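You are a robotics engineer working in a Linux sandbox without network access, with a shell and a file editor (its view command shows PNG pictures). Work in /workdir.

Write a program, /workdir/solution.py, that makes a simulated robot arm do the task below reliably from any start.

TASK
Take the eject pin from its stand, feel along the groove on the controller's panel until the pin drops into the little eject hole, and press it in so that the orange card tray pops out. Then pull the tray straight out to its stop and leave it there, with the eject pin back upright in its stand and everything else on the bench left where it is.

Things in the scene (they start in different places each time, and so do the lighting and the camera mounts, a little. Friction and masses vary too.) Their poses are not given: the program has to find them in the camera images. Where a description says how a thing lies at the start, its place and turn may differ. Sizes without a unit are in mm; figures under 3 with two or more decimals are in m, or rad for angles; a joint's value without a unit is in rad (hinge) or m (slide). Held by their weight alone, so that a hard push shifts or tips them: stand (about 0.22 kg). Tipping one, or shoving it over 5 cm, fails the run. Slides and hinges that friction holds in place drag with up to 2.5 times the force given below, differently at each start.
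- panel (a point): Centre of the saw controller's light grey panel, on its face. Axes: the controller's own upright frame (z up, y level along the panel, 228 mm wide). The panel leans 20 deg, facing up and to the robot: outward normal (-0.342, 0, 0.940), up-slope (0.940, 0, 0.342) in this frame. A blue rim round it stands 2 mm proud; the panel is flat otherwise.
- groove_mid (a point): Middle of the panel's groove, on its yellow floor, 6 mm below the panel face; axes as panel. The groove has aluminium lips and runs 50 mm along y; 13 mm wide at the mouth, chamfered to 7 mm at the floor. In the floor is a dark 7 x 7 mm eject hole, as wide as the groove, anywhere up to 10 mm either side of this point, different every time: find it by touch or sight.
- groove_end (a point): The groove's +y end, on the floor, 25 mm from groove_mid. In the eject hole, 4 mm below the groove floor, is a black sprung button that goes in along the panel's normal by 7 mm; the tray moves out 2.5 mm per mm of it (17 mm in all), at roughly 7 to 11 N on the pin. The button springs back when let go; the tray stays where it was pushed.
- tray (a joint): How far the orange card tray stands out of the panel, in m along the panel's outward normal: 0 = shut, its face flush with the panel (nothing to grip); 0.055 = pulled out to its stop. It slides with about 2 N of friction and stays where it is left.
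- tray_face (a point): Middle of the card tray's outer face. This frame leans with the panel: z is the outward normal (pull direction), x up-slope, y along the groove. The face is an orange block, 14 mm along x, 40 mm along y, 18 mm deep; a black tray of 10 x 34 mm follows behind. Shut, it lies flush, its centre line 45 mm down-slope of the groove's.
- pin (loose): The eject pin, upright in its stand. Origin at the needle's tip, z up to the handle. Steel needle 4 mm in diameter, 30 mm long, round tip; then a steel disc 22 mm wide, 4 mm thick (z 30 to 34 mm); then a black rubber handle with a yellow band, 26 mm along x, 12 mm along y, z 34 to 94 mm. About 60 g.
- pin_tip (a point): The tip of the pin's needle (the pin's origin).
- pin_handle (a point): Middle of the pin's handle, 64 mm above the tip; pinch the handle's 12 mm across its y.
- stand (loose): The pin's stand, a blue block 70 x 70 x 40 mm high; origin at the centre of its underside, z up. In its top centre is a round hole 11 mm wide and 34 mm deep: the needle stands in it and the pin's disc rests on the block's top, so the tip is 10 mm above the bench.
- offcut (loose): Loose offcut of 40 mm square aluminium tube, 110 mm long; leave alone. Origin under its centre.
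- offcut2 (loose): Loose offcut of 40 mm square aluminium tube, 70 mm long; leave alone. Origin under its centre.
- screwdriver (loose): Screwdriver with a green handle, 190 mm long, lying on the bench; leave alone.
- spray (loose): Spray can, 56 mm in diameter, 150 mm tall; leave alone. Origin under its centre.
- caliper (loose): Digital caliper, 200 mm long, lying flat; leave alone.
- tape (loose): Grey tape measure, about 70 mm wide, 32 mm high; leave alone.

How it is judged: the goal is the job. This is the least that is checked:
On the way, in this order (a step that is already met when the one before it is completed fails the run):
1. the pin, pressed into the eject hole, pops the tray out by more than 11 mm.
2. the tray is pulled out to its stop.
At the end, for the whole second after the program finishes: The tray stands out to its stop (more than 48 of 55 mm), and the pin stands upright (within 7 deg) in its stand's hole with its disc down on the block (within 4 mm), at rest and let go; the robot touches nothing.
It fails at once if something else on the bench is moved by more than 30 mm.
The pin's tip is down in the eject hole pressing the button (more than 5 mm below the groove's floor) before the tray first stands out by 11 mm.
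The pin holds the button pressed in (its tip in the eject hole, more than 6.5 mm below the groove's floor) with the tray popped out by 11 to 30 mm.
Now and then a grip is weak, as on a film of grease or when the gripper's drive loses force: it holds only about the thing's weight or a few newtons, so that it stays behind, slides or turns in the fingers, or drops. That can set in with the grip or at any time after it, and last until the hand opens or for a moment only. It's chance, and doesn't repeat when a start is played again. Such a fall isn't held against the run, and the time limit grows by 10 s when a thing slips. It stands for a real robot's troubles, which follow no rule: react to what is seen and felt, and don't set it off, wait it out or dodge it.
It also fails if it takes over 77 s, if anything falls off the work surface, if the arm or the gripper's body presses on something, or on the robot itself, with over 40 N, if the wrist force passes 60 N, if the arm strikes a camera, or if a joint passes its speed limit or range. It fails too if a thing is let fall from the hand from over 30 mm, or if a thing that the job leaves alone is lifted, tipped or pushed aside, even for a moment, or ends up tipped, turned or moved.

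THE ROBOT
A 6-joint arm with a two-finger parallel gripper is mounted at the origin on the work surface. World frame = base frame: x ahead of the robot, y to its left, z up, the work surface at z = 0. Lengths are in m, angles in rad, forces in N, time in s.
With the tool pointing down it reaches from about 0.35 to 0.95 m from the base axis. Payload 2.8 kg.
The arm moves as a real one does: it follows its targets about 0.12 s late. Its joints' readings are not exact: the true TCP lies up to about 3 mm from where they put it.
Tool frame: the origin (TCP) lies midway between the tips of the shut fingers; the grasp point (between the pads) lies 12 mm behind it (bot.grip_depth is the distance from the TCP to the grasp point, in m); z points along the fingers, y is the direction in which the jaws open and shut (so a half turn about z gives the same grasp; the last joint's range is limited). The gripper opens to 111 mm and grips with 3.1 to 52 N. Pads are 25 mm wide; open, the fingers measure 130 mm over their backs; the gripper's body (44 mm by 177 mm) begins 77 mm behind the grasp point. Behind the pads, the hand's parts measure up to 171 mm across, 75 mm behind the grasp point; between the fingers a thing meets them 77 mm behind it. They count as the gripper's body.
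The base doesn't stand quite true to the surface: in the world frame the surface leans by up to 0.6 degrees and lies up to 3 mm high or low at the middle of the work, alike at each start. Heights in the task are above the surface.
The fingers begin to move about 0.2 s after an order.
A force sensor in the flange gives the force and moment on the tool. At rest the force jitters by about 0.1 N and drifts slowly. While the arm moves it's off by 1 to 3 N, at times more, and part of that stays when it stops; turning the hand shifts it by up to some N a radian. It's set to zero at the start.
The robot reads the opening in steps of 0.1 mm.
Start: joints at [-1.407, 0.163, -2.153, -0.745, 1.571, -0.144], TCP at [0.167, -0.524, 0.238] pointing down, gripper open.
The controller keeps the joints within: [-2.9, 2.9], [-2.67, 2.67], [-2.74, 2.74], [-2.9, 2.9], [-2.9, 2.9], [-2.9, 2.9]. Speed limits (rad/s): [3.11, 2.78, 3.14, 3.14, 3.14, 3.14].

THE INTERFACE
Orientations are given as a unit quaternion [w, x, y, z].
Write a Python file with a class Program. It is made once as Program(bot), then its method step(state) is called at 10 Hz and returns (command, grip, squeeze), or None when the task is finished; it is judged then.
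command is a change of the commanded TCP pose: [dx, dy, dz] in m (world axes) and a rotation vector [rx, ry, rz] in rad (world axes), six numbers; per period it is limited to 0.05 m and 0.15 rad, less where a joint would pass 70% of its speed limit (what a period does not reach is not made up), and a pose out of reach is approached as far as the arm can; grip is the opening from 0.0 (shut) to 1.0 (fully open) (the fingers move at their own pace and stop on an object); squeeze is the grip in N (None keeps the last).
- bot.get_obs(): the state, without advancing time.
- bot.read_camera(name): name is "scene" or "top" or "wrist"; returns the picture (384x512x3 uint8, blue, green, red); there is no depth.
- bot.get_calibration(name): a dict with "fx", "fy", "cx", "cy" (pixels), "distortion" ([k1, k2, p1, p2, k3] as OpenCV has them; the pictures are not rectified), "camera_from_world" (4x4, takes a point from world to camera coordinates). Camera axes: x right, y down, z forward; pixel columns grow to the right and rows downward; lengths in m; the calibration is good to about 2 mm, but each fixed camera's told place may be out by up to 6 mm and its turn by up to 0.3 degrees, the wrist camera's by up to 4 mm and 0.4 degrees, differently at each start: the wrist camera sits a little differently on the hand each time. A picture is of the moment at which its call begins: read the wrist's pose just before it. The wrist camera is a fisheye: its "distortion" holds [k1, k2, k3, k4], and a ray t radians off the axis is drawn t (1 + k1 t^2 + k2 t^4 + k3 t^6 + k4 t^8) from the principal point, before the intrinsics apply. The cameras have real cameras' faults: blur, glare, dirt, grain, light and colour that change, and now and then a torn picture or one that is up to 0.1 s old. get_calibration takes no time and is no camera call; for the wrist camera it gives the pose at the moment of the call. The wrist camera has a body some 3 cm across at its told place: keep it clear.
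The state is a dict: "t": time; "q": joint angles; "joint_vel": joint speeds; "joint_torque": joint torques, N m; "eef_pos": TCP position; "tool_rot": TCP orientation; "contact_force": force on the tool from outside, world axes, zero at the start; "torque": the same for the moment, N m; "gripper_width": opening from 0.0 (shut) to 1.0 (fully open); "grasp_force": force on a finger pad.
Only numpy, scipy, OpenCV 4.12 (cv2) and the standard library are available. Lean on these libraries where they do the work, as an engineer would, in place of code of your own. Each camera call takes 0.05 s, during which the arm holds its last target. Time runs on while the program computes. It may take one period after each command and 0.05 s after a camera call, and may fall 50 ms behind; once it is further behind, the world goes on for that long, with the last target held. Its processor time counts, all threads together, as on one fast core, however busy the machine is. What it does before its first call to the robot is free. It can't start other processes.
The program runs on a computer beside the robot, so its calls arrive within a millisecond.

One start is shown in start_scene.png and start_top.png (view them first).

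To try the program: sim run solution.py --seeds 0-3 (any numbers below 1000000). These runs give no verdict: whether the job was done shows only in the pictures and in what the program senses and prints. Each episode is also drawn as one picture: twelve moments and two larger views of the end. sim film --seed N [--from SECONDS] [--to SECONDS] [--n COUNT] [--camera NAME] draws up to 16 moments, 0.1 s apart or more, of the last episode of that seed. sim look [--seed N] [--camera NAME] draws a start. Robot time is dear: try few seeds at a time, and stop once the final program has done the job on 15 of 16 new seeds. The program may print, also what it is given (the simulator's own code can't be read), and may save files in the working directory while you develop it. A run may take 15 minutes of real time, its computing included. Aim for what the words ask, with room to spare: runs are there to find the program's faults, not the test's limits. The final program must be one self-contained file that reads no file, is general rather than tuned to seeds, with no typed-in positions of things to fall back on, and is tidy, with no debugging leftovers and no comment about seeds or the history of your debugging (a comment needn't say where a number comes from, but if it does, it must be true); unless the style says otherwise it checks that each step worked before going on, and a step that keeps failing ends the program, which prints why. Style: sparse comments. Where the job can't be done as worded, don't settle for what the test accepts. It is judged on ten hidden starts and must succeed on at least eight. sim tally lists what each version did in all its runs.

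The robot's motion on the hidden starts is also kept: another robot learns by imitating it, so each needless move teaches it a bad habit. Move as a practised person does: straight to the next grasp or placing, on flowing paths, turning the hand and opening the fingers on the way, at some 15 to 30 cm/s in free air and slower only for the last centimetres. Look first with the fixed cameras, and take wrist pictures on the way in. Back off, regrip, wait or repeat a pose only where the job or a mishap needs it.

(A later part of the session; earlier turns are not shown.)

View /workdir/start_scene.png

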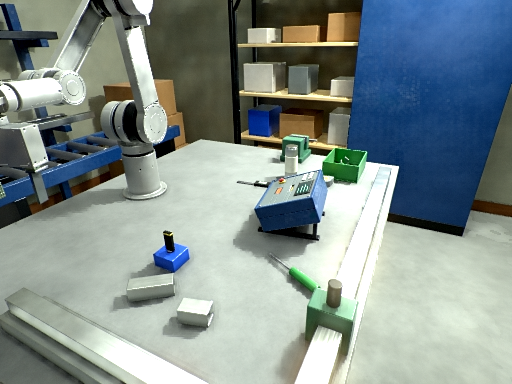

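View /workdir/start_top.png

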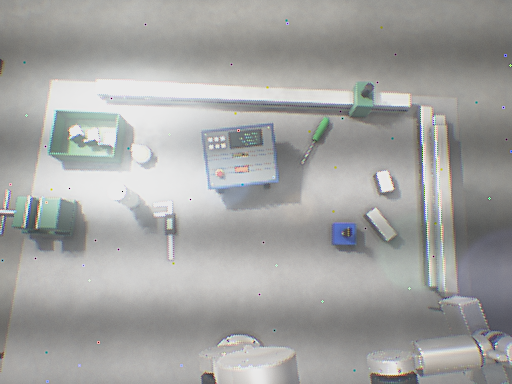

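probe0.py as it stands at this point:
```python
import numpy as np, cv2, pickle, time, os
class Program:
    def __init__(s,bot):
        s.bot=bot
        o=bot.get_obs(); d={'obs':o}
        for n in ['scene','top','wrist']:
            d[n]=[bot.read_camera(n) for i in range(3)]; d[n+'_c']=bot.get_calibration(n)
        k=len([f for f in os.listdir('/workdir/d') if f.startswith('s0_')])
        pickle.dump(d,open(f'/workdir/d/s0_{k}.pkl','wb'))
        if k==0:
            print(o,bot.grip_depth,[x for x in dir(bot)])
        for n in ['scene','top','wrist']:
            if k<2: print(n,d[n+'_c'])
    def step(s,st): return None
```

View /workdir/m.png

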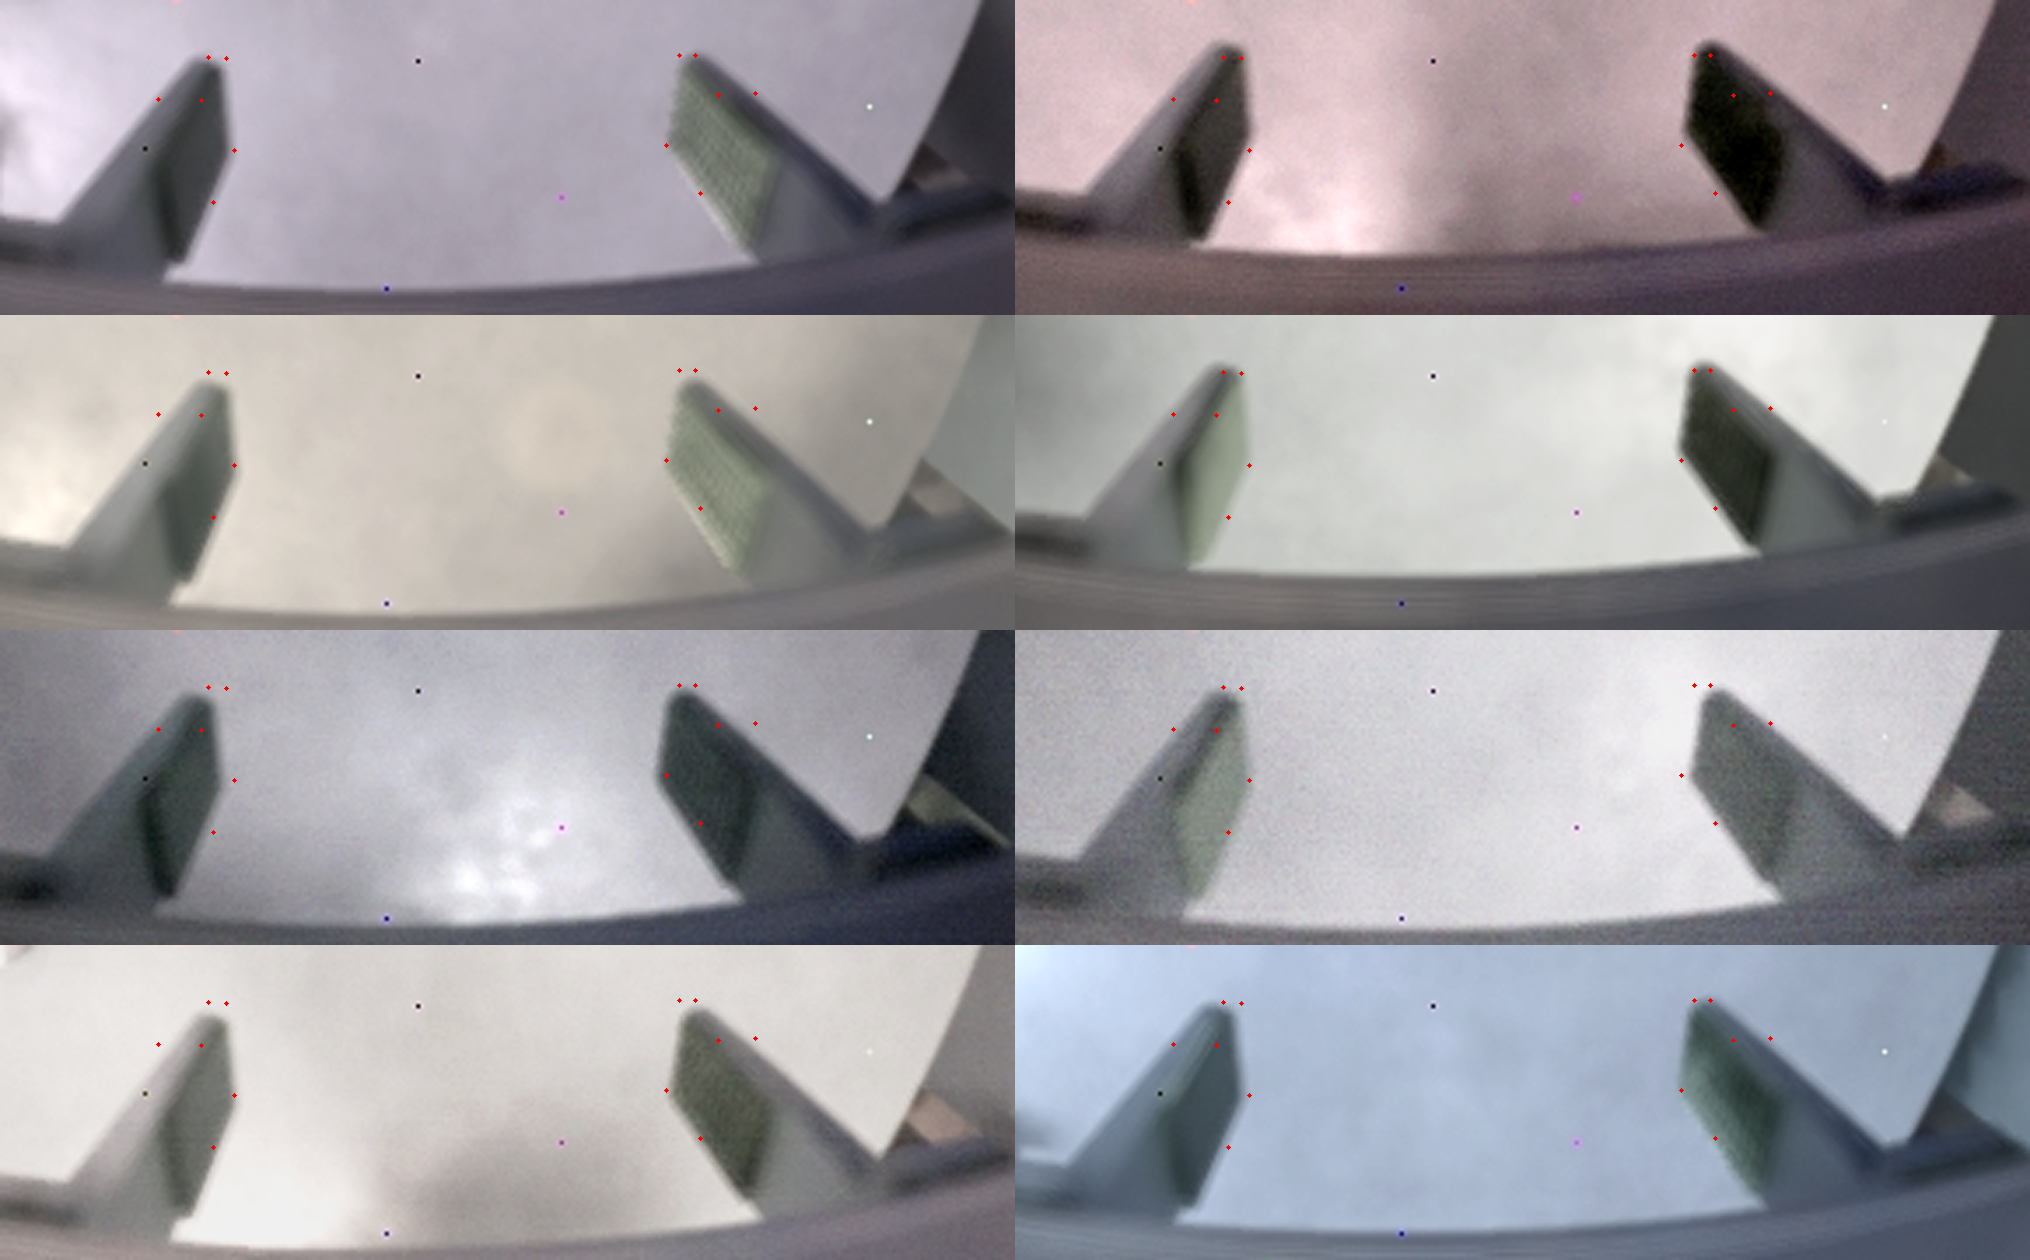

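```bash
cd /workdir; cat > vis.py <<'E'
from dataclasses import dataclass

import cv2
import numpy as np
from scipy.optimize import least_squares
from scipy.spatial.transform import Rotation as Rot

MM = 1e-3
X, Y, Z = np.eye(3)
FLIP = Rot.from_euler("x", np.pi)
LEAN = Rot.from_euler("y", -20, degrees=True)
OPENING = 111 * MM

# Panel frame: origin on the face over the groove's middle, x up-slope, z outward.
PANEL_HEIGHT = 135 * MM
TRAY_X = -45 * MM
FLOOR_Z = -6 * MM
STAND_TOP = 40 * MM

DARK, BLUE, ORANGE, YELLOW = range(4)


@dataclass
class Pose:
    p: np.ndarray
    r: Rot

    def __call__(self, points):
        points = np.asarray(points, float)
        return points @ self.r.as_matrix().T + self.p

    def __mul__(self, other):
        return Pose(self(other.p), self.r * other.r)

    def inv(self):
        return Pose(-self.r.inv().apply(self.p), self.r.inv())

    def moved(self, x=0.0, y=0.0, z=0.0):
        return Pose(self([x, y, z]), self.r)


def yawed(angle):
    return Rot.from_euler("z", angle)


def tints(bgr):
    """Darkness, blueness, orangeness and yellowness of colour samples."""
    b, g, r = np.moveaxis(bgr, -1, 0)
    return np.stack([-(b + g + r) / 3, b - (g + r) / 2, r - (g + b) / 2, (r + g) / 2 - b], -1)


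class View:
    """One picture with the camera that took it."""

    def __init__(self, image, calib, hand=None, gap=None, mount_error=np.zeros(3)):
        self.image = cv2.GaussianBlur(cv2.medianBlur(image, 3).astype(np.float32), (0, 0), 0.7)
        self.k = np.array([[calib["fx"], 0, calib["cx"]], [0, calib["fy"], calib["cy"]], [0, 0, 1]])
        self.dist = np.asarray(calib["distortion"], float)
        self.lens = cv2.fisheye if len(self.dist) == 4 else cv2
        m = np.linalg.inv(calib["camera_from_world"])
        self.camera = Pose(m[:3, 3], Rot.from_matrix(m[:3, :3]))
        self.clear = np.ones(image.shape[:2], np.uint8)
        self.hand, self.gap = hand, gap
        if hand is not None:
            self.camera.p = self.camera.p + hand.r.apply(mount_error)
        self.to_camera = self.camera.inv()

    def project(self, points):
        local = self.to_camera(points)
        local[..., 2] = np.maximum(local[..., 2], 0.01)
        pixels = self.lens.projectPoints(local.reshape(-1, 1, 3), np.zeros(3), np.zeros(3), self.k, self.dist)[0]
        return pixels.reshape(local.shape[:-1] + (2,))

    def on_level(self, pixel, height):
        flat = self.lens.undistortPoints(np.array([[pixel]], float), self.k, self.dist).ravel()
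        ray = self.camera.r.apply([*flat, 1])
        return self.camera.p + ray * (height - self.camera.p[2]) / ray[2]

    def sample(self, pixels):
        grid = pixels.reshape(-1, pixels.shape[-2], 2).astype(np.float32)
        colours = cv2.remap(self.image, grid, None, cv2.INTER_LINEAR, borderMode=cv2.BORDER_REPLICATE)
        return colours.reshape(pixels.shape[:-1] + (3,))

    def tints_at(self, points):
        return tints(self.sample(self.project(points)))

    def sees(self, pixels):
        return cv2.remap(self.clear, pixels[None].astype(np.float32), None, cv2.INTER_NEAREST)[0] > 0

    def hide(self, corners):
        hull = cv2.convexHull(np.round(self.project(corners)).astype(np.int32))
        cv2.fillConvexPoly(self.clear, hull, 0)
        cv2.polylines(self.clear, [hull], True, 0, 7)

    def hide_hand(self):
        for side in (-1, 1):
            self.hide(self.hand([[x, side * (self.gap / 2 + y), z] for x in (-13 * MM, 13 * MM)
                                 for y, z in ((0, 0), (5 * MM, 0), (0, -0.07), (20 * MM, -0.07))]))
        self.hide(self.hand([[x, y, -0.08] for x in (-0.1, 0.025) for y in np.linspace(-0.1, 0.1, 9)]))
        return self


def box(x, y, z):
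    return np.array([[a, b, c] for a in x for b in y for c in z]) * MM


def edge(a, b, outward, tint, walled=False):
    """Rows of point, outward direction, tint that falls outward, and whether a wall hides the edge."""
    a, b = np.array(a, float), np.array(b, float)
    count = int(np.clip(np.linalg.norm(b - a) / 4, 3, 20))
    points = a + (b - a) * np.linspace(0.12, 0.88, count)[:, None]
    return np.c_[points * MM, np.tile([*outward, tint, walled], (count, 1))]


def rectangle(x, y, z, tint, sign=1, walled=False):
    sides = [((x[i], y[0], z), (x[i], y[1], z), s * X) for i, s in enumerate((-sign, sign))]
    sides += [((x[0], y[i], z), (x[1], y[i], z), s * Y) for i, s in enumerate((-sign, sign))]
    return np.vstack([edge(a, b, n, tint, walled) for a, b, n in sides])


def finger_edges(gap):
    y = gap / 2 / MM
    return np.vstack([e for s in (-1, 1) for e in (
        edge((12.5, s * y, 0), (-12.5, s * y, 0), Z - s * Y, DARK),
        edge((-12.5, s * y, 0), (-12.5, s * y, -35), -X - s * Y, DARK),
        edge((12.5, s * (y + 4.5), 0), (12.5, s * (y + 13.5), -45), X + s * Y, DARK))])


RIM = np.vstack([rectangle((-98, 88), (-114, 114), 2, BLUE, walled=True),
                 rectangle((-90, 80), (-106, 106), 1, BLUE, sign=-1)])
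SCREEN = rectangle((21, 73), (-74, 30), 1, DARK)
PANEL_EDGES = np.vstack([RIM, SCREEN, rectangle((-53, -37), (-20, 20), 0, ORANGE)])
STAND_EDGES = rectangle((-35, 35), (-35, 35), 0, BLUE, walled=True)


def find_edges(view, pose, edges, span):
    """Searches across each model edge; returns model points, pixels found and the edges' image normals."""
    points, outward = pose(edges[:, :3]), pose.r.apply(edges[:, 3:6])
    pixels = view.project(points)
    along = np.gradient(pixels, axis=0)
    breaks = np.flatnonzero(np.any(np.diff(edges[:, 3:], axis=0), axis=1))
    along[breaks], along[breaks + 1] = along[breaks - 1], along[breaks + 2]
    normal = along[:, ::-1] * [1, -1] / (np.linalg.norm(along, axis=1, keepdims=True) + 1e-9)
    normal *= np.sign(np.sum(normal * (view.project(points + outward * MM) - pixels), 1))[:, None]
    offsets = np.arange(-span - 1, span + 1.1, 0.5)
    profile = tints(view.sample(pixels[:, None] + offsets[:, None] * normal[:, None]))
    rows = np.arange(len(edges))
    profile = profile[rows, :, edges[:, 6].astype(int)]
    fall = profile[:, :-4] - profile[:, 4:]
    best = np.clip(fall.argmax(1), 1, fall.shape[1] - 2)
    before, peak, after = (fall[rows, best + i] for i in (-1, 0, 1))
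    shift = offsets[best + 2] + 0.25 * (before - after) / np.minimum(before - 2 * peak + after, -1e-6)
    sight = view.camera.p - points
    wall_shows = (edges[:, 7] > 0) & (np.sum(outward * sight, 1) > 0.04 * np.linalg.norm(sight, axis=1))
    usable = view.sees(pixels) & ~wall_shows
    good = usable & (peak > 1.5) & (peak >= np.maximum(before, after))
    return edges[good, :3], (pixels + shift[:, None] * normal)[good], normal[good], usable.sum()


def fit_pose(views, guess, edges, spread, spans):
    """Fits a pose to the edges seen; spread is the guess's uncertainty (world shift, turn).

    Returns the pose and the share of the visible edge points that agree with it."""
    spread, x = np.array(spread), np.zeros(6)

    def posed(x):
        return Pose(guess.p + x[:3] * spread[:3], Rot.from_rotvec(x[3:] * spread[3:]) * guess.r)

    for span in spans:
        found = [find_edges(view, posed(x), edges, span) for view in views]
        if sum(len(f[0]) for f in found) < 12:
            return guess, 0.0

        def misses(x):
            pose = posed(x)
            return np.concatenate([np.sum((view.project(pose(points)) - pixels) * normal, 1)
                                   for view, (points, pixels, normal, _) in zip(views, found) if len(points)])

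        base = misses(x)
        slope = np.vstack([np.stack([(misses(x + 0.01 * e) - base) / 0.01 for e in np.eye(6)], 1), np.eye(6)])
        base = np.r_[base, x]
        fit = least_squares(lambda d: base + slope @ d, np.zeros(6), lambda d: slope.copy(),
                            loss="cauchy", f_scale=max(0.7, span / 4), x_scale="jac", max_nfev=15)
        x = x + fit.x
    return posed(x), np.sum(np.abs(fit.fun[:-6]) < 1) / sum(f[3] for f in found)


def peaks(score, count, radius):
    rows, columns = np.nonzero(score == cv2.dilate(score, np.ones((radius, radius))))
    order = np.argsort(-score[rows, columns])[:count]
    return list(zip(columns[order], rows[order]))


def contrast(view, poses, edges, reach):
    """Mean fall in tint across the model's edges, for each pose."""
    rows, tint = np.arange(len(edges)), edges[:, 6].astype(int)
    inner, outer = (view.tints_at(np.array([pose(edges[:, :3] + s * reach * edges[:, 3:6]) for pose in poses]))
                    for s in (-1, 1))
    return np.clip(inner - outer, -25, 25)[:, rows, tint].mean(1)


def in_reach(point):
    return point[0] > 0.2 and 0.3 < np.hypot(*point[:2]) < 0.95


def locate_panel(top):
    orange = cv2.blur(tints(top.image)[..., ORANGE], (9, 5))
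    trays = [top.on_level(px, PANEL_HEIGHT + LEAN.apply(TRAY_X * X)[2]) for px in peaks(orange, 20, 15)]
    turns = [yawed(a) * LEAN for a in np.radians(np.arange(-80, 81, 4))]
    poses = [Pose(p, r).moved(x=-TRAY_X) for p in list(filter(in_reach, trays))[:5] for r in turns]
    if not poses:
        return None, 0.0
    guess = poses[np.argmax(contrast(top, poses, PANEL_EDGES[::3], 4 * MM))]
    return fit_pose([top], guess, PANEL_EDGES, [0.01, 0.01, 0.002, 0.002, 0.002, 0.1], (4, 3, 2))


def locate_stand(top, panel):
    blue = cv2.blur(tints(top.image)[..., BLUE], (15, 15))
    spots = [top.on_level(px, STAND_TOP) for px in peaks(blue, 20, 21)]
    spots = [p for p in spots if in_reach(p) and np.any(np.abs(panel.inv()(p)[:2]) > [0.15, 0.13])]
    if not spots:
        return None, 0.0
    edges = rectangle((-35, 35), (-35, 35), 0, BLUE)
    poses = [Pose(p + [dx, dy, 0], yawed(a)) for p in spots[:2] for a in np.radians(np.arange(-45, 45, 9))
             for dx in (-0.007, 0, 0.007) for dy in (-0.007, 0, 0.007)]
    guess = poses[np.argmax(contrast(top, poses, edges[::2], 6 * MM))]
    return fit_pose([top], guess, edges, [0.01, 0.01, 0.001, 0.002, 0.002, 0.2], (4, 3, 2))
E
cat > t.py <<'E'
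from vis import *
import pickle,glob,time
np.set_printoptions(precision=1,suppress=True,linewidth=160)
def hand(o): return Pose(o['eef_pos'],Rot.from_quat(np.roll(o['tool_rot'],-1)))
def fmt(p): return f"{p.p*1e3} {p.r.as_euler('xyz',degrees=True)}"
def calib(o,c,im):
    h=hand(o);v=View(im,c,h,o['gripper_width']*OPENING)
    f,q=fit_pose([v],h,finger_edges(v.gap),[.004]*3+[.003]*3,(7,4,2))
    return h.r.inv().apply(h.p-f.p),q
if __name__=='__main__':
  for k in range(8):
    d=pickle.load(open(f'd/s0_{k}.pkl','rb'))
    for i in range(2):
        t=time.process_time();top=View(d['top'][i],d['top_c']);p,q=locate_panel(top);s,q2=locate_stand(top,p)
        e,q3=calib(d['obs'],d['wrist_c'],d['wrist'][i])
        print(k,fmt(p),round(q,2),'|',fmt(s),round(q2,2),'|',e*1e3,round(q3,2),round(time.process_time()-t,2))
  for f in sorted(glob.glob('d/p1_*')):
    ims,log=pickle.load(open(f,'rb'))
    e,q=calib(*ims[0][2:]);top=View(ims[2][4],ims[2][3]);p,q1=locate_panel(top);s,q2=locate_stand(top,p)
    print(f,e*1e3,q,'\n top',fmt(p),fmt(s))
    for n,tag,o,c,im in ims:
        if n!='wrist' or not tag: continue
        v=View(im,c,hand(o),o['gripper_width']*OPENING,e).hide_hand();t=time.process_time()
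        a,qa=fit_pose([v],p,PANEL_EDGES,[.01,.01,.01,.01,.01,.05],(8,4,2));t=time.process_time()-t
        b,qb=fit_pose([v],s,STAND_EDGES,[.01,.01,.004,.003,.003,.1],(10,4,2))
        print(' ',tag,fmt(a),round(qa,2),'|',fmt(b),round(qb,2),round(t,3))
E
python3 t.py
```

```text
0 [594.4 -32.7 134.9] [  0.  -20.    0.9] 0.99 | [ 451.7 -230.2   40.1] [-0.   0.   0.3] 1.0 | [-1.1  0.4  2.6] 0.7 0.08
0 [594.3 -32.7 135. ] [  0.  -20.    0.9] 0.97 | [ 451.6 -230.2   40.1] [-0.   0.   0.8] 1.0 | [-1.1  0.5  2.6] 0.7 0.07
1 [557.7  48.4 141.6] [ -0.  -20.  -12.2] 0.96 | [ 470.8 -258.5   40.2] [ -0.   -0.  -28.1] 0.97 | [ 2.  -0.2  0.4] 0.68 0.07
1 [557.3  48.1 141.8] [ -0.  -20.  -12.1] 0.96 | [ 471.  -258.6   40.1] [ -0.   -0.  -28.1] 0.93 | [ 2.  -0.1  0.3] 0.68 0.07
2 [642.1 152.5 135.1] [ -0.  -20.   14.4] 0.91 | [ 508.1 -306.4   40.1] [-0.  -0.   5.4] 0.79 | [1.2 3.1 1.4] 0.76 0.07
2 [642.1 152.5 135.1] [ -0.  -20.   14.4] 0.91 | [ 508.1 -306.6   40.1] [-0.  -0.   5.6] 0.82 | [1.2 3.1 1.2] 0.76 0.07
3 [679.1  54.7 135.3] [ -0. -20. -17.] 0.93 | [ 453.2 -187.6   40.1] [  0.   -0.  -33.8] 1.0 | [ 1.5 -0.5  2.1] 0.74 0.07
3 [679.1  54.7 135.3] [ -0. -20. -17.] 0.94 | [ 453.1 -187.5   40.1] [ -0.   -0.  -33.8] 1.0 | [ 1.5 -0.5  2.2] 0.74 0.07
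4 [695.9  42.9 134.6] [ -0.  -20.   -8.5] 0.89 | [ 441.9 -228.8   40.1] [ -0.   -0.  -24.6] 1.0 | [-3.3 -0.5 -0.6] 0.76 0.06
4 [695.9  42.8 134.6] [ -0.  -20.   -8.5] 0.89 | [ 442.  -228.8   40.1] [ -0.   -0.  -24.5] 1.0 | [-3.3 -0.5 -0.6] 0.74 0.06
5 [678.4  -3.2 134.7] [ -0.  -20.  -14.5] 0.96 | [ 555.9 -189.4   40. ] [ 0.  -0.   3.2] 0.75 | [-1.3  0.3 -1.8] 0.74 0.06
5 [678.4  -3.2 134.8] [ -0.  -20.  -14.5] 0.95 | [ 555.9 -189.5   40. ] [ 0.  -0.   3.5] 0.75 | [-1.3  0.3 -1.8] 0.74 0.06
6 [565.8  48.3 135.3] [ -0.  -20.    1.7] 0.97 | [ 461.  -236.7   40.1] [-0.  -0.  20.7] 0.97 | [-0.4 -1.   4. ] 0.74 0.07
6 [565.9  48.5 134.3] [ -0.  -20.    1.9] 0.96 | [ 461.2 -237.2   40.1] [-0.   0.  20.9] 1.0 | [-0.5 -1.   4.1] 0.74 0.06
7 [674.8  89.2 135.2] [ -0.  -20.  -10.3] 0.97 | [ 453.6 -237.6   40.1] [ -0.  -0. -15.] 1.0 | [-0.7  1.5  1.5] 0.72 0.07
7 [674.8  89.2 135.1] [ -0.  -20.  -10.3] 0.96 | [ 453.7 -237.7   40.1] [ -0.   -0.  -14.6] 1.0 | [-0.8  1.5  1.5] 0.72 0.06
d/p1_4509.pkl [-1.2  0.4  2.6] 0.7 
 top [594.4 -32.7 135. ] [  0.  -20.    0.9] [ 451.5 -230.3   40.1] [-0.   0.   0.5]
  mov [601.2 -25.2 130.9] [  0.1 -20.   -0.9] 0.48 | [ 451.5 -230.3   40.1] [-0.   0.   0.5] 0.0 0.01
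  mov [596.9 -25.4 130.3] [ -0.1 -19.9   0.2] 0.77 | [ 454.9 -224.4   40.9] [ 0.  -0.   2.4] 1.0 0.01
  mov [590.7 -32.8 136.2] [ -0.5 -19.9   0.2] 0.8 | [ 453.2 -241.    39.9] [-0. -0.  1.] 0.71 0.009
  mov [591.6 -29.7 134.9] [ -0.5 -19.7   0.9] 0.94 | [ 451.7 -227.4   46.1] [-0.  -0.   1.5] 1.0 0.009
  mov [592.5 -29.4 134.5] [ -0.6 -19.3   1.2] 0.97 | [ 452.1 -226.6   45. ] [-0.   0.   1.4] 1.0 0.009
  s1 [592.4 -29.5 134.4] [ -0.6 -19.4   1.1] 0.94 | [ 452.  -226.6   44.5] [-0.   0.   1.4] 1.0 0.009
  s2 [593.1 -29.8 134. ] [ -0.5 -19.6   1.1] 0.87 | [ 453.  -226.9   43.7] [-0.  -0.   1.5] 0.96 0.009
  s2 [593.1 -29.8 133.9] [ -0.5 -19.6   1.1] 0.88 | [ 452.8 -226.9   43.5] [-0.  -0.   1.5] 0.96 0.009
  s3 [592.1 -29.5 132.5] [ -0.3 -19.9   0.9] 0.87 | [ 451.8 -226.9   42.7] [-0.  -0.   1.2] 1.0 0.008
  p1 [594.  -26.7 131.7] [  0.4 -18.7   1.3] 0.95 | [ 451.5 -230.3   40.1] [-0.   0.   0.5] 0.0 0.009
  p2 [594.5 -27.2 130.9] [  0.8 -20.    1.2] 0.99 | [ 451.5 -230.3   40.1] [-0.   0.   0.5] 0.0 0.009
  p2 [594.5 -27.2 130.8] [  0.8 -20.1   1.3] 0.99 | [ 451.5 -230.3   40.1] [-0.   0.   0.5] 0.0 0.008
  p3 [594.  -27.  130.8] [  0.4 -20.5   1.1] 0.97 | [ 451.5 -230.3   40.1] [-0.   0.   0.5] 0.0 0.009
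  p4 [594.1 -27.3 131.5] [  0.1 -20.2   1.1] 0.86 | [ 451.5 -230.3   40.1] [-0.   0.   0.5] 0.0 0.009
d/p1_4516.pkl [ 1.5 -0.5  2.2] 0.74 
 top [679.1  54.7 135.2] [ -0. -20. -17.] [ 453.2 -187.6   40.1] [  0.   -0.  -33.7]
  mov [675.4  52.7 136.4] [ -0.3 -19.8 -17.1] 0.69 | [ 453.2 -187.6   40.1] [  0.   -0.  -33.7] 0.0 0.009
  mov [668.1  45.2 139.8] [ -0.8 -20.1 -17.2] 0.8 | [ 454.3 -184.9   38.4] [ -0.  -0. -33.] 0.86 0.009
  mov [669.9  51.2 137.7] [ -0.6 -19.9 -16.9] 0.81 | [ 446.6 -195.7   37.7] [ -0.   -0.  -33.7] 0.78 0.009
  mov [671.4  55.  136.2] [ -0.  -19.3 -16.6] 0.83 | [ 451.4 -188.6   45.4] [  0.   -0.  -32.9] 1.0 0.009
  mov [670.4  51.2 139.4] [ -0.3 -19.8 -17. ] 0.76 | [ 451.7 -187.6   43.9] [ -0.   -0.  -33.3] 1.0 0.01
  s1 [671.1  51.6 139. ] [ -0.7 -19.2 -16.9] 0.74 | [ 451.8 -187.6   43.6] [ -0.   -0.  -33.1] 1.0 0.011
  s2 [672.3  51.5 136.8] [ -0.8 -19.5 -16.5] 0.77 | [ 450.8 -188.2   40.3] [ -0.   -0.  -34.1] 0.97 0.012
  s2 [672.2  51.4 136.9] [ -0.9 -19.6 -16.4] 0.79 | [ 450.8 -188.2   40.3] [ -0.   -0.  -34.2] 0.97 0.01
  s3 [669.9  50.  137.3] [ -1.1 -20.1 -16.7] 0.81 | [ 451.7 -188.3   42.2] [ -0.   -0.  -33.2] 1.0 0.009
  p1 [675.2  58.7 133.6] [  1.7 -18.7 -17. ] 0.93 | [ 453.2 -187.6   40.1] [  0.   -0.  -33.7] 0.0 0.009
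  p2 [676.6  57.6 130.4] [  0.1 -20.  -16.7] 0.92 | [ 453.2 -187.6   40.1] [  0.   -0.  -33.7] 0.0 0.008
  p2 [676.6  57.6 130.4] [  0.  -20.  -16.6] 0.94 | [ 453.2 -187.6   40.1] [  0.   -0.  -33.7] 0.0 0.008
  p3 [676.2  57.5 131.4] [  0.8 -19.9 -16.6] 0.91 | [ 453.2 -187.6   40.1] [  0.   -0.  -33.7] 0.0 0.01
  p4 [675.9  57.  133. ] [  1.8 -18.8 -16.8] 0.79 | [ 453.2 -187.6   40.1] [  0.   -0.  -33.7] 0.0 0.009
d/p1_4674.pkl [ 1.9 -0.2  0.2] 0.68 
 top [557.9  48.4 140.6] [ -0.  -20.  -12.1] [ 470.7 -258.9   40.1] [ -0.   -0.  -28.1]
  mov [599.6  47.1 140.9] [-0.8 -8.6  2.6] 0.25 | [ 466.7 -260.4   39.5] [ -0.   -0.  -27.9] 0.92 0.01
  mov [551.4  34.6 134.9] [ -0.7 -19.7 -13. ] 0.84 | [ 466.3 -259.8   39.2] [ -0.   -0.  -27.6] 0.84 0.01
  mov [553.8  44.  132.1] [ -0.7 -19.3 -12.1] 0.89 | [ 466.  -259.4   39.8] [ -0.   -0.  -27.4] 0.86 0.009
  mov [554.5  48.  130.6] [ -0.5 -18.9 -11.8] 0.91 | [ 465.5 -260.4   42.2] [  0.   -0.  -27.5] 1.0 0.009
  mov [554.9  48.3 130.9] [ -0.2 -18.7 -11.8] 0.88 | [ 465.6 -260.3   42.5] [ -0.   -0.  -27.8] 1.0 0.009
  s1 [554.9  48.5 130.7] [ -0.2 -18.6 -11.9] 0.87 | [ 465.6 -260.2   42.8] [ -0.   -0.  -27.7] 1.0 0.01
  s2 [555.1  50.2 129.6] [  0.1 -18.8 -11.9] 0.88 | [ 464.9 -260.3   40.4] [ -0.   -0.  -28.3] 0.9 0.01
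  s2 [555.1  50.1 129.7] [  0.1 -18.9 -11.9] 0.88 | [ 465.  -260.3   40.4] [ -0.   -0.  -28.2] 0.93 0.01
  s3 [555.   47.6 130.8] [ -0.5 -18.8 -11.5] 0.88 | [ 465.4 -260.3   41.6] [ -0.   -0.  -27.8] 1.0 0.009
  p1 [553.   49.2 132.5] [  0.8 -19.4 -11.9] 1.0 | [ 463.4 -259.8   40.2] [ -0.   -0.  -28.1] 1.0 0.009
  p2 [553.7  49.5 131.7] [  0.5 -20.  -11.9] 1.0 | [ 464.9 -257.    39.9] [ -0.   -0.  -28.1] 1.0 0.008
  p2 [553.7  49.5 131.6] [  0.5 -20.  -11.9] 1.0 | [ 464.8 -257.    39.9] [ -0.  -0. -28.] 1.0 0.008
  p3 [553.6  49.3 131.5] [  0.6 -19.7 -11.9] 0.96 | [ 454.8 -274.6   40.7] [ -0.   -0.  -28.9] 1.0 0.009
  p4 [554.   49.2 131.7] [  0.1 -19.5 -11.8] 0.92 | [ 462.  -262.9   40.6] [ -0.   -0.  -28.1] 1.0 0.009
d/p1_5052.pkl [1.1 3.2 1.3] 0.76 
 top [642.1 152.5 135.2] [ -0.  -20.   14.4] [ 508.2 -306.2   40.1] [-0.  -0.   5.8]
  mov [652.8 154.4 129.4] [ -0.2 -19.8  12.3] 0.33 | [ 517.1 -316.2   40.2] [-0.  -0.   4.1] 0.85 0.009
  mov [654.3 155.1 128.8] [ -0.5 -19.8  13.1] 0.75 | [ 516.8 -316.2   40.2] [-0.  -0.   3.8] 0.88 0.011
  mov [650.6 151.5 130.2] [ -0.6 -19.9  13.6] 0.79 | [ 515.8 -315.7   40.1] [-0.  -0.   5.8] 0.88 0.01
  mov [647.  143.6 133.9] [ -1.  -19.9  13.7] 0.88 | [ 515.1 -317.9   45.5] [-0.  -0.   4.4] 1.0 0.008
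  mov [645.9 138.3 136.8] [ -1.2 -19.7  14. ] 0.85 | [ 515.7 -317.6   44.9] [-0. -0.  4.] 1.0 0.008
  s1 [646. 138. 137.] [ -1.1 -19.7  13.9] 0.84 | [ 515.6 -317.5   44.9] [-0.  -0.   4.1] 1.0 0.011
  s2 [646.8 140.  134.5] [ -0.9 -19.3  14.3] 0.91 | [ 515.9 -317.8   43.1] [-0.  -0.   3.9] 0.94 0.009
  s2 [646.7 140.  134.6] [ -0.9 -19.3  14.4] 0.93 | [ 516.  -317.8   43.2] [-0. -0.  4.] 0.92 0.01
  s3 [648.1 149.9 130.2] [ -0.4 -20.   14.2] 0.72 | [ 515.5 -317.9   42.9] [-0. -0.  4.] 1.0 0.009
  p1 [647.6 148.1 134.2] [  0.9 -18.6  14.6] 1.0 | [ 508.2 -306.2   40.1] [-0.  -0.   5.8] 0.0 0.007
  p2 [648.6 147.8 133.1] [  0.9 -20.2  14.7] 0.97 | [ 523.1 -312.7   38.4] [ -0.    0.  -13.9] 0.49 0.009
  p2 [648.6 147.8 133.1] [  0.9 -20.2  14.7] 0.98 | [ 516.1 -312.9   40.8] [-0.  -0.   3.1] 0.35 0.01
  p3 [648.2 147.9 133.1] [  0.7 -19.8  14.5] 0.94 | [ 516.5 -312.9   40.9] [-0.   0.   4.3] 0.88 0.01
  p4 [648.  147.9 133.8] [ -0.2 -19.4  14.4] 0.96 | [ 517.4 -314.6   40.7] [-0.   0.   3.3] 0.84 0.009
```

```bash
cd /workdir; cat > t2.py <<'E'
from t import *
np.set_printoptions(precision=2,suppress=True,linewidth=200)
def resid(v,pose,E,span=3):
    br=np.r_[0,np.flatnonzero(np.any(np.diff(E[:,3:],axis=0),axis=1))+1,len(E)];out=[]
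    for a,b in zip(br,br[1:]):
        try: P,px,n,_=find_edges(v,pose,E[a:b],span)
        except Exception as e: raise
        r=np.sum((px-v.project(pose(P)))*n,1) if len(P) else np.array([np.nan])
        out.append(r)
    return out
import vis
A=[]
for k in range(8):
    d=pickle.load(open(f'd/s0_{k}.pkl','rb'));o=d['obs'];h=hand(o);v=View(d['wrist'][0],d['wrist_c'],h,o['gripper_width']*OPENING)
    E=finger_edges(v.gap);f,q=fit_pose([v],h,E,[.004]*3+[.003]*3,(7,4,2))
    r=resid(v,f,E);print(' | '.join(str(np.round(x[[0,len(x)//2,-1]],1)) for x in r))
for f in sorted(glob.glob('d/p1_*')):
    ims,log=pickle.load(open(f,'rb'))
    e,q=calib(*ims[0][2:]);top=View(ims[2][4],ims[2][3]);p,q1=locate_panel(top)
    for n,tag,o,c,im in ims:
        if n!='wrist' or tag not in('p1','p2','p3'): continue
        v=View(im,c,hand(o),o['gripper_width']*OPENING,e).hide_hand()
        a,qa=fit_pose([v],p,PANEL_EDGES,[.01,.01,.01,.01,.01,.05],(8,4,2))
        print(tag,np.array([np.median(x) for x in resid(v,a,PANEL_EDGES)]))
        if tag=='p2':
            u,w=np.meshgrid(np.arange(.02,-.02,-.0001),np.arange(.035,-.035,-.0001),indexing='ij')
            x=v.sample(v.project(a(np.stack([u,w,0*u-.006],-1))));x=np.clip(x*230/np.percentile(x,99),0,255).astype(np.uint8)
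            cv2.rectangle(x,(100,165),(600,235),(0,0,255));A.append(x)
cv2.imwrite('m.png',np.hstack([np.vstack(A[::2]),np.vstack(A[1::2])]))
E
python3 t2.py
```

View /workdir/m.png

```text
[-0.3 -0.1 -0.1] | [-0.2  0.3  0.1] | [ 1.  -0.4 -2.5] | [-0.8  0.1  0.3] | [-0.4 -0.6 -1. ] | [ 0.1 -1.1 -2.6]
[ 0.  -0.  -0.3] | [-0.  -0.3 -0.2] | [ 1.4 -0.2 -2.2] | [-0.5  0.3  0.3] | [ 0.1 -0.6 -1.1] | [-0.1 -1.4 -2.7]
[-0.3 -0.  -0.3] | [-0.1 -0.   0.3] | [ 1.5 -0.5 -2.5] | [-0.1  0.4  0.2] | [-0.1 -0.3 -0.2] | [ 0.7 -0.8 -2.2]
[-0.4 -0.  -0.3] | [-0.1 -0.1 -0. ] | [ 0.3 -1.  -2.5] | [-0.3  0.3  0.4] | [-0.3 -0.6 -0.5] | [ 0.7 -1.  -2.5]
[0.1 0.  0.3] | [-0.2 -0.2 -0.1] | [ 0.5 -0.4 -2.5] | [-0.1 -0.1  0.1] | [-0.2 -0.1 -0.3] | [ 0.3 -1.  -2.5]
[-0.7  0.3 -0.1] | [-0.1  0.  -0. ] | [ 1.4 -0.5 -2.5] | [0.3 0.1 0.3] | [-0.4 -0.5 -0.6] | [ 0.3 -0.9 -2.3]
[-0.7  0.3 -0.3] | [-0.3 -0.2  0.3] | [ 1.8 -0.4 -2.3] | [-0.1 -0.1  0.1] | [-0.4 -0.2 -0.3] | [ 0.1 -1.  -2.4]
[-0.4 -0.3 -0.3] | [-0.   0.1 -0.1] | [ 1.1 -0.4 -2.4] | [0.  0.1 0.4] | [-0.4 -0.4 -0.7] | [ 0.4 -1.  -2.5]
p1 [ 0.93  0.08 -0.08 -0.1  -0.42  0.14  0.52  0.23 -0.31  0.32  0.47  0.16 -0.25 -1.   -0.21 -0.03]
p2 [  nan -0.18  0.11 -0.02   nan  0.12  0.16 -0.1  -0.49 -0.02  0.45  0.14   nan -1.45   nan  0.14]
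p2 [  nan -0.17  0.08 -0.01   nan  0.1   0.15 -0.13 -0.47 -0.02  0.5   0.07   nan -1.39   nan  0.2 ]
p3 [  nan  0.14 -0.02 -0.13   nan -0.13  0.33  0.01  0.44  0.25  0.24  0.01 -0.01 -1.   -0.1   0.05]
p1 [ 0.34  0.12  0.08  0.19 -0.34  0.43  0.46  0.77 -0.42  0.04  0.51 -0.02  1.53  0.53 -0.45  0.75]
p2 [  nan -0.21  0.19  1.19   nan  0.41  0.46  0.37 -0.41  0.22  0.52  0.06   nan -0.22   nan   nan]
p2 [  nan -0.22  0.19  1.02   nan  0.49  0.46  0.33 -0.38  0.18  0.51  0.08   nan -0.16   nan   nan]
p3 [  nan  0.31  0.15  1.34 -1.41  0.59  0.41  0.49 -0.38 -0.06  0.65  0.04   nan -0.12 -0.31  1.23]
p1 [ 0.55  0.04  0.08  0.01 -0.24  0.19  0.5   0.34 -0.55  0.13  0.23 -0.   -0.05 -0.56 -0.51  0.39]
p2 [  nan -0.18  0.17  0.16   nan  0.21  0.43  0.08 -0.44  0.05  0.45  0.05   nan -0.75   nan   nan]
p2 [  nan -0.17  0.16  0.15   nan  0.26  0.43  0.08 -0.49  0.06  0.5   0.04   nan -0.85   nan   nan]
p3 [ 0.67 -0.08  0.18  0.19 -0.45  0.33  0.51  0.42 -0.73  0.16  0.57  0.07  0.02 -1.1  -0.69  0.61]
p1 [ 0.58  0.38 -0.09  0.12 -0.12  0.45  0.62  0.46 -0.48  0.24  0.64 -0.03 -0.05 -0.66 -0.48  0.06]
p2 [  nan  0.01  0.11  0.45   nan  0.54  0.21  0.36 -0.46  0.14  0.58  0.14  0.35 -0.99   nan   nan]
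p2 [  nan  0.03  0.13  0.5    nan  0.46  0.27  0.45 -0.5   0.04  0.53  0.1   0.4  -0.95   nan   nan]
p3 [ 0.89  0.3  -0.1   0.22 -0.83  0.35  0.46  0.35 -0.58  0.19  0.59 -0.16  0.04 -0.83 -0.22  0.26]
```

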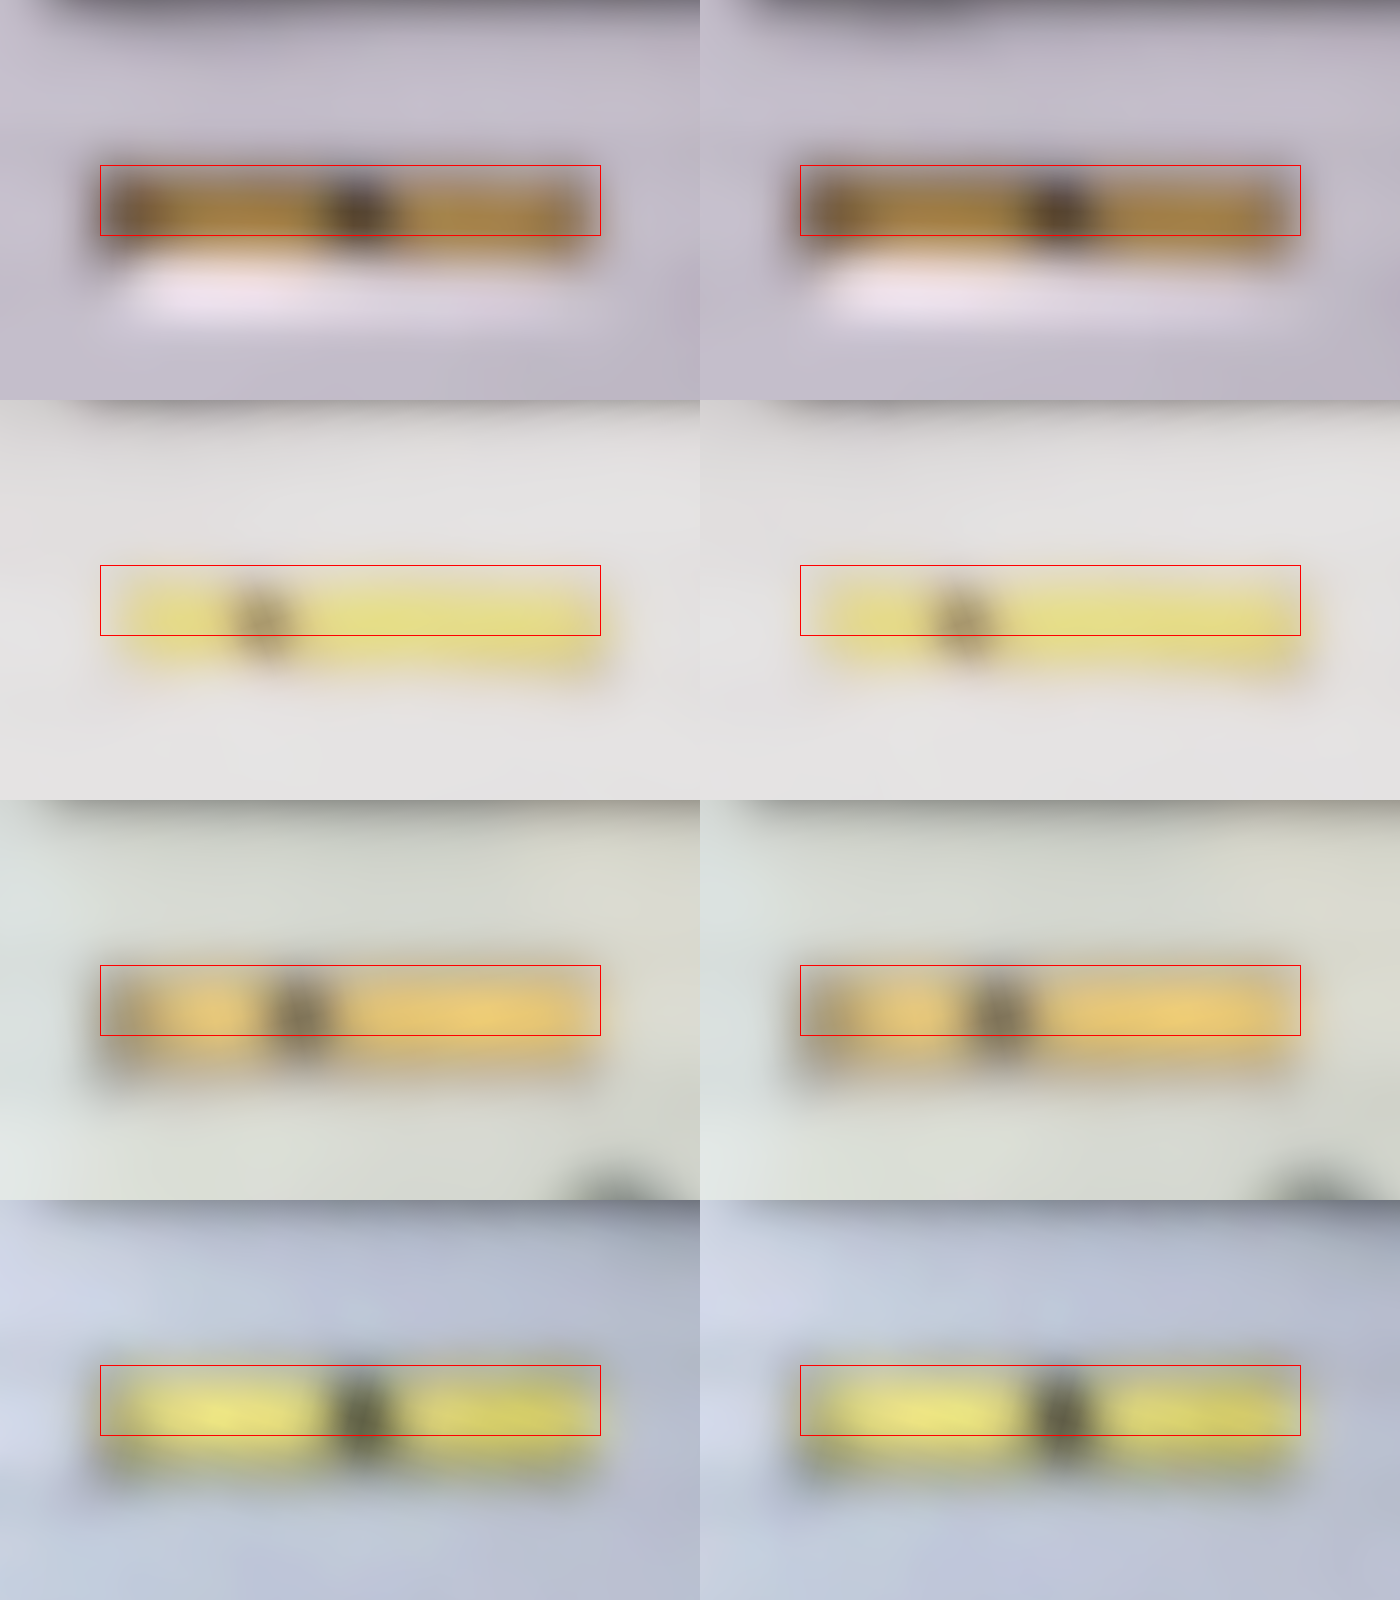

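```bash
cd /workdir; python3 - <<'E'
s=open('vis.py').read()
s=s.replace("edge((12.5, s * (y + 4.5), 0), (12.5, s * (y + 13.5), -45)","edge((12.5, s * (y + 5.8), 0), (12.5, s * (y + 10), -45)")
s=s.replace("(-98, 88), (-114, 114)","(-98, 88.7), (-114, 114)").replace("(-90, 80), (-106, 106)","(-90, 80.5), (-105.8, 105.8)").replace("(21, 73), (-74, 30)","(22.2, 73.7), (-74.4, 30)").replace("(-53, -37), (-20, 20)","(-52.4, -37.6), (-20, 20)").replace("135 * MM","132 * MM")
s+='''

def find_hole(view, panel):
    """The eject hole's place in the panel frame, or None."""
    xs, ys = np.arange(-9, 9.1, 0.5) * MM, np.arange(-22, 22.1, 0.5) * MM
    grid = np.stack(np.meshgrid(xs, ys, [FLOOR_Z], indexing="ij"), -1)[:, :, 0]
    if not view.sees(view.project(panel([[0, y * MM, FLOOR_Z] for y in (-12, 0, 12)]))).all():
        return None
    seen = view.tints_at(panel(grid))
    dark = cv2.GaussianBlur(seen[..., DARK] - 0.5 * seen[..., YELLOW], (0, 0), 2.5)
    score = dark[:, 14:-14] - np.maximum(dark[:, :-28], dark[:, 28:])
    score = score[10:-10]
    row, column = np.unravel_index(score.argmax(), score.shape)
    if score[row, column] < -0.06 * np.median(dark):
        return None
    return np.array([xs[row + 10], ys[column + 14], FLOOR_Z])
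'''
open('vis.py','w').write(s)
E
cat >> t2.py <<'E'
for f in sorted(glob.glob('d/p1_*')):
    ims,log=pickle.load(open(f,'rb'))
    e,q=calib(*ims[0][2:]);top=View(ims[2][4],ims[2][3]);p,q1=locate_panel(top);print(e*1e3,q)
    for n,tag,o,c,im in ims:
        if n!='wrist' or tag not in('p1','p2','p3','p4'): continue
        v=View(im,c,hand(o),o['gripper_width']*OPENING,e).hide_hand()
        a,qa=fit_pose([v],p,PANEL_EDGES,[.01,.01,.01,.01,.01,.05],(8,4,2))
        h=find_hole(v,a);cam=a.inv()(v.camera.p)
        print(tag,None if h is None else h*1e3,cam[:2]/cam[2],fmt(a))
E
python3 t2.py | cut -c1-150
```

```text
[-0.1  0.  -0.1] | [-0.1  0.3  0.1] | [ 0.5  0.1 -0.4] | [-0.5  0.   0.2] | [-0.7 -0.9 -1.4] | [ 0.  -0.4 -0.8]
[0.1 0.1 0. ] | [0.2 0.  0. ] | [ 0.8  0.3 -0.2] | [-0.3  0.2  0.1] | [-0.3 -1.1 -1.6] | [-0.1 -0.7 -1.2]
[-0.2  0.3 -0.3] | [0.1 0.1 0.6] | [ 0.6  0.1 -0.4] | [-0.3  0.3  0.1] | [-0.2 -0.3 -0.4] | [ 0.1 -0.3 -0.7]
[-0.3 -0.1 -0.3] | [-0.1 -0.2 -0.1] | [ 0.  -0.3 -0.6] | [0.2 0.2 0.3] | [-0.4 -0.7 -0.6] | [ 0.1 -0.  -0.4]
[0.1 0.1 0.3] | [-0. -0.  0.] | [-0.4  0.4 -0.2] | [-0.1 -0.2  0. ] | [-0.4 -0.3 -0.5] | [-0.  -0.4 -0.8]
[-0.7  0.4 -0. ] | [0.3 0.2 0.3] | [ 0.7  0.3 -0.2] | [-0.2 -0.1  0.3] | [-0.5 -0.7 -0.8] | [-0.  -0.3 -0.7]
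[-0.7  0.4  0.1] | [0.3 0.1 0.6] | [0.8 0.4 0. ] | [-0.2 -0.1  0. ] | [-0.5 -0.5 -0.5] | [-0.2 -0.4 -0.8]
[-0.3 -0.2 -0.2] | [ 0.   0.1 -0.1] | [ 0.6  0.3 -0.3] | [0.1 0.1 0.4] | [-0.5 -0.5 -0.9] | [ 0.  -0.3 -0.8]
p1 [ 0.69  0.06 -0.06 -0.1  -0.22  0.04  0.25  0.1  -0.06  0.31  0.13  0.08 -0.24 -0.35 -0.15 -0.46]
p2 [  nan -0.15  0.08 -0.05   nan -0.02  0.06 -0.17 -0.14  0.04  0.17 -0.    0.03 -0.49   nan  0.33]
p2 [  nan -0.15  0.06 -0.09   nan -0.01  0.12 -0.15 -0.13  0.02  0.19 -0.01 -0.   -0.43   nan  0.36]
p3 [  nan  0.04 -0.02 -0.21   nan -0.18  0.13 -0.13  1.08  0.21  0.23 -0.03  0.08 -0.05 -0.12  0.  ]
p1 [ 0.13  0.12  0.09  0.38 -0.14  0.3   0.31  0.58 -0.18  0.06  0.23 -0.02  1.55  1.29 -0.17  0.84]
p2 [  nan -0.24  0.25  0.99   nan  0.2   0.39  0.23 -0.07  0.27  0.26 -0.03   nan  0.64   nan   nan]
p2 [  nan -0.24  0.16  0.91   nan  0.27  0.36  0.34 -0.06  0.26  0.26  0.02   nan  0.81   nan   nan]
p3 [  nan  0.29  0.1   1.34 -1.19  0.4   0.32  0.32 -0.05 -0.01  0.41 -0.02   nan  0.93  0.02  1.04]
p1 [ 0.43 -0.    0.09  0.02 -0.21  0.07  0.23  0.15 -0.17  0.08  0.04 -0.02  0.02  0.13 -0.45  0.42]
p2 [  nan -0.16  0.14  0.1    nan  0.04  0.36  0.06 -0.13  0.09  0.23 -0.05   nan -0.27   nan   nan]
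p2 [  nan -0.17  0.19  0.08   nan  0.07  0.3   0.04 -0.1   0.1   0.25 -0.04   nan  0.01   nan   nan]
p3 [ 0.46 -0.09  0.18  0.19 -0.24  0.16  0.36  0.17 -0.28  0.12  0.24 -0.02  0.03 -0.15 -0.53  0.32]
p1 [ 0.5   0.29  0.01  0.14 -0.    0.39  0.3   0.32 -0.19  0.2   0.4  -0.15  0.04  0.13 -0.49 -0.04]
p2 [  nan  0.01  0.11  0.38   nan  0.35  0.16  0.33 -0.23  0.14  0.35  0.09  0.22 -0.04   nan   nan]
p2 [  nan  0.06  0.12  0.46   nan  0.35  0.19  0.38 -0.11  0.07  0.3   0.04  0.23  0.02   nan   nan]
p3 [ 0.61  0.26 -0.05  0.23 -0.45  0.25  0.29  0.24 -0.07  0.16  0.28 -0.19  0.06  0.11 -0.31  0.13]
[-0.89  0.54  2.63] 0.96
p1 [-0.5 -0.5 -6. ] [0.1  0.03] [593.59 -26.69 131.32] [  0.33 -19.36   1.23]
p2 [-1.5 -1.  -6. ] [0.3  0.04] [594.05 -27.17 130.82] [  0.65 -19.99   1.2 ]
p2 [-0.5 -1.  -6. ] [0.3  0.04] [594.02 -27.14 130.83] [  0.61 -20.     1.22]
p3 [-0.5 -1.5 -6. ] [0.15 0.04] [593.8  -27.11 130.7 ] [  0.35 -20.3    1.11]
p4 [-0.5 -1.5 -6. ] [ 0.14 -0.3 ] [593.78 -27.63 131.39] [  0.27 -20.18   1.12]
[ 1.65 -0.52  2.27] 1.0
p1 [-0.5  8.  -6. ] [0.08 0.25] [674.76  58.83 133.01] [  1.58 -19.24 -16.88]
p2 [-1.5  8.5 -6. ] [0.27 0.34] [676.13  58.02 130.38] [  0.08 -20.17 -16.68]
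p2 [-1.5  8.5 -6. ] [0.27 0.34] [676.14  58.   130.34] [  0.06 -20.14 -16.69]
p3 [-1.   8.5 -6. ] [0.13 0.36] [675.81  57.79 130.89] [  0.78 -20.27 -16.62]
p4 [-1.   8.5 -6. ] [0.2  0.05] [675.14  57.47 133.25] [  1.8  -18.67 -16.87]
[ 2.06 -0.06  0.35] 0.88
p1 [-0.5  4.5 -6. ] [0.11 0.03] [552.69  49.35 132.02] [  0.58 -19.61 -11.94]
p2 [-1.   4.5 -6. ] [0.31 0.07] [553.21  49.62 131.47] [  0.41 -20.03 -12.  ]
p2 [-1.   4.5 -6. ] [0.31 0.07] [553.19  49.59 131.48] [  0.45 -20.08 -11.97]
p3 [-1.   4.5 -6. ] [0.16 0.06] [553.2  49.4 131.2] [  0.47 -19.81 -11.94]
p4 [-1.   4.5 -6. ] [ 0.23 -0.29] [553.51  49.1  131.36] [  0.25 -19.87 -11.91]
[0.91 3.26 1.06] 1.0
p1 [-0.5 -2.  -6. ] [0.09 0.09] [646.81 148.01 133.7 ] [  0.7  -19.33  14.54]
p2 [-1.  -1.5 -6. ] [0.29 0.05] [647.53 147.67 133.2 ] [  0.8  -20.2   14.66]
p2 [-1.  -1.5 -6. ] [0.29 0.05] [647.56 147.64 133.07] [  0.81 -20.18  14.63]
p3 [-0.5 -2.5 -6. ] [0.14 0.09] [647.34 147.74 132.9 ] [  0.64 -19.91  14.57]
p4 [-1.  -2.5 -6. ] [ 0.05 -0.25] [647.28 147.56 133.46] [ -0.03 -19.53  14.47]
```

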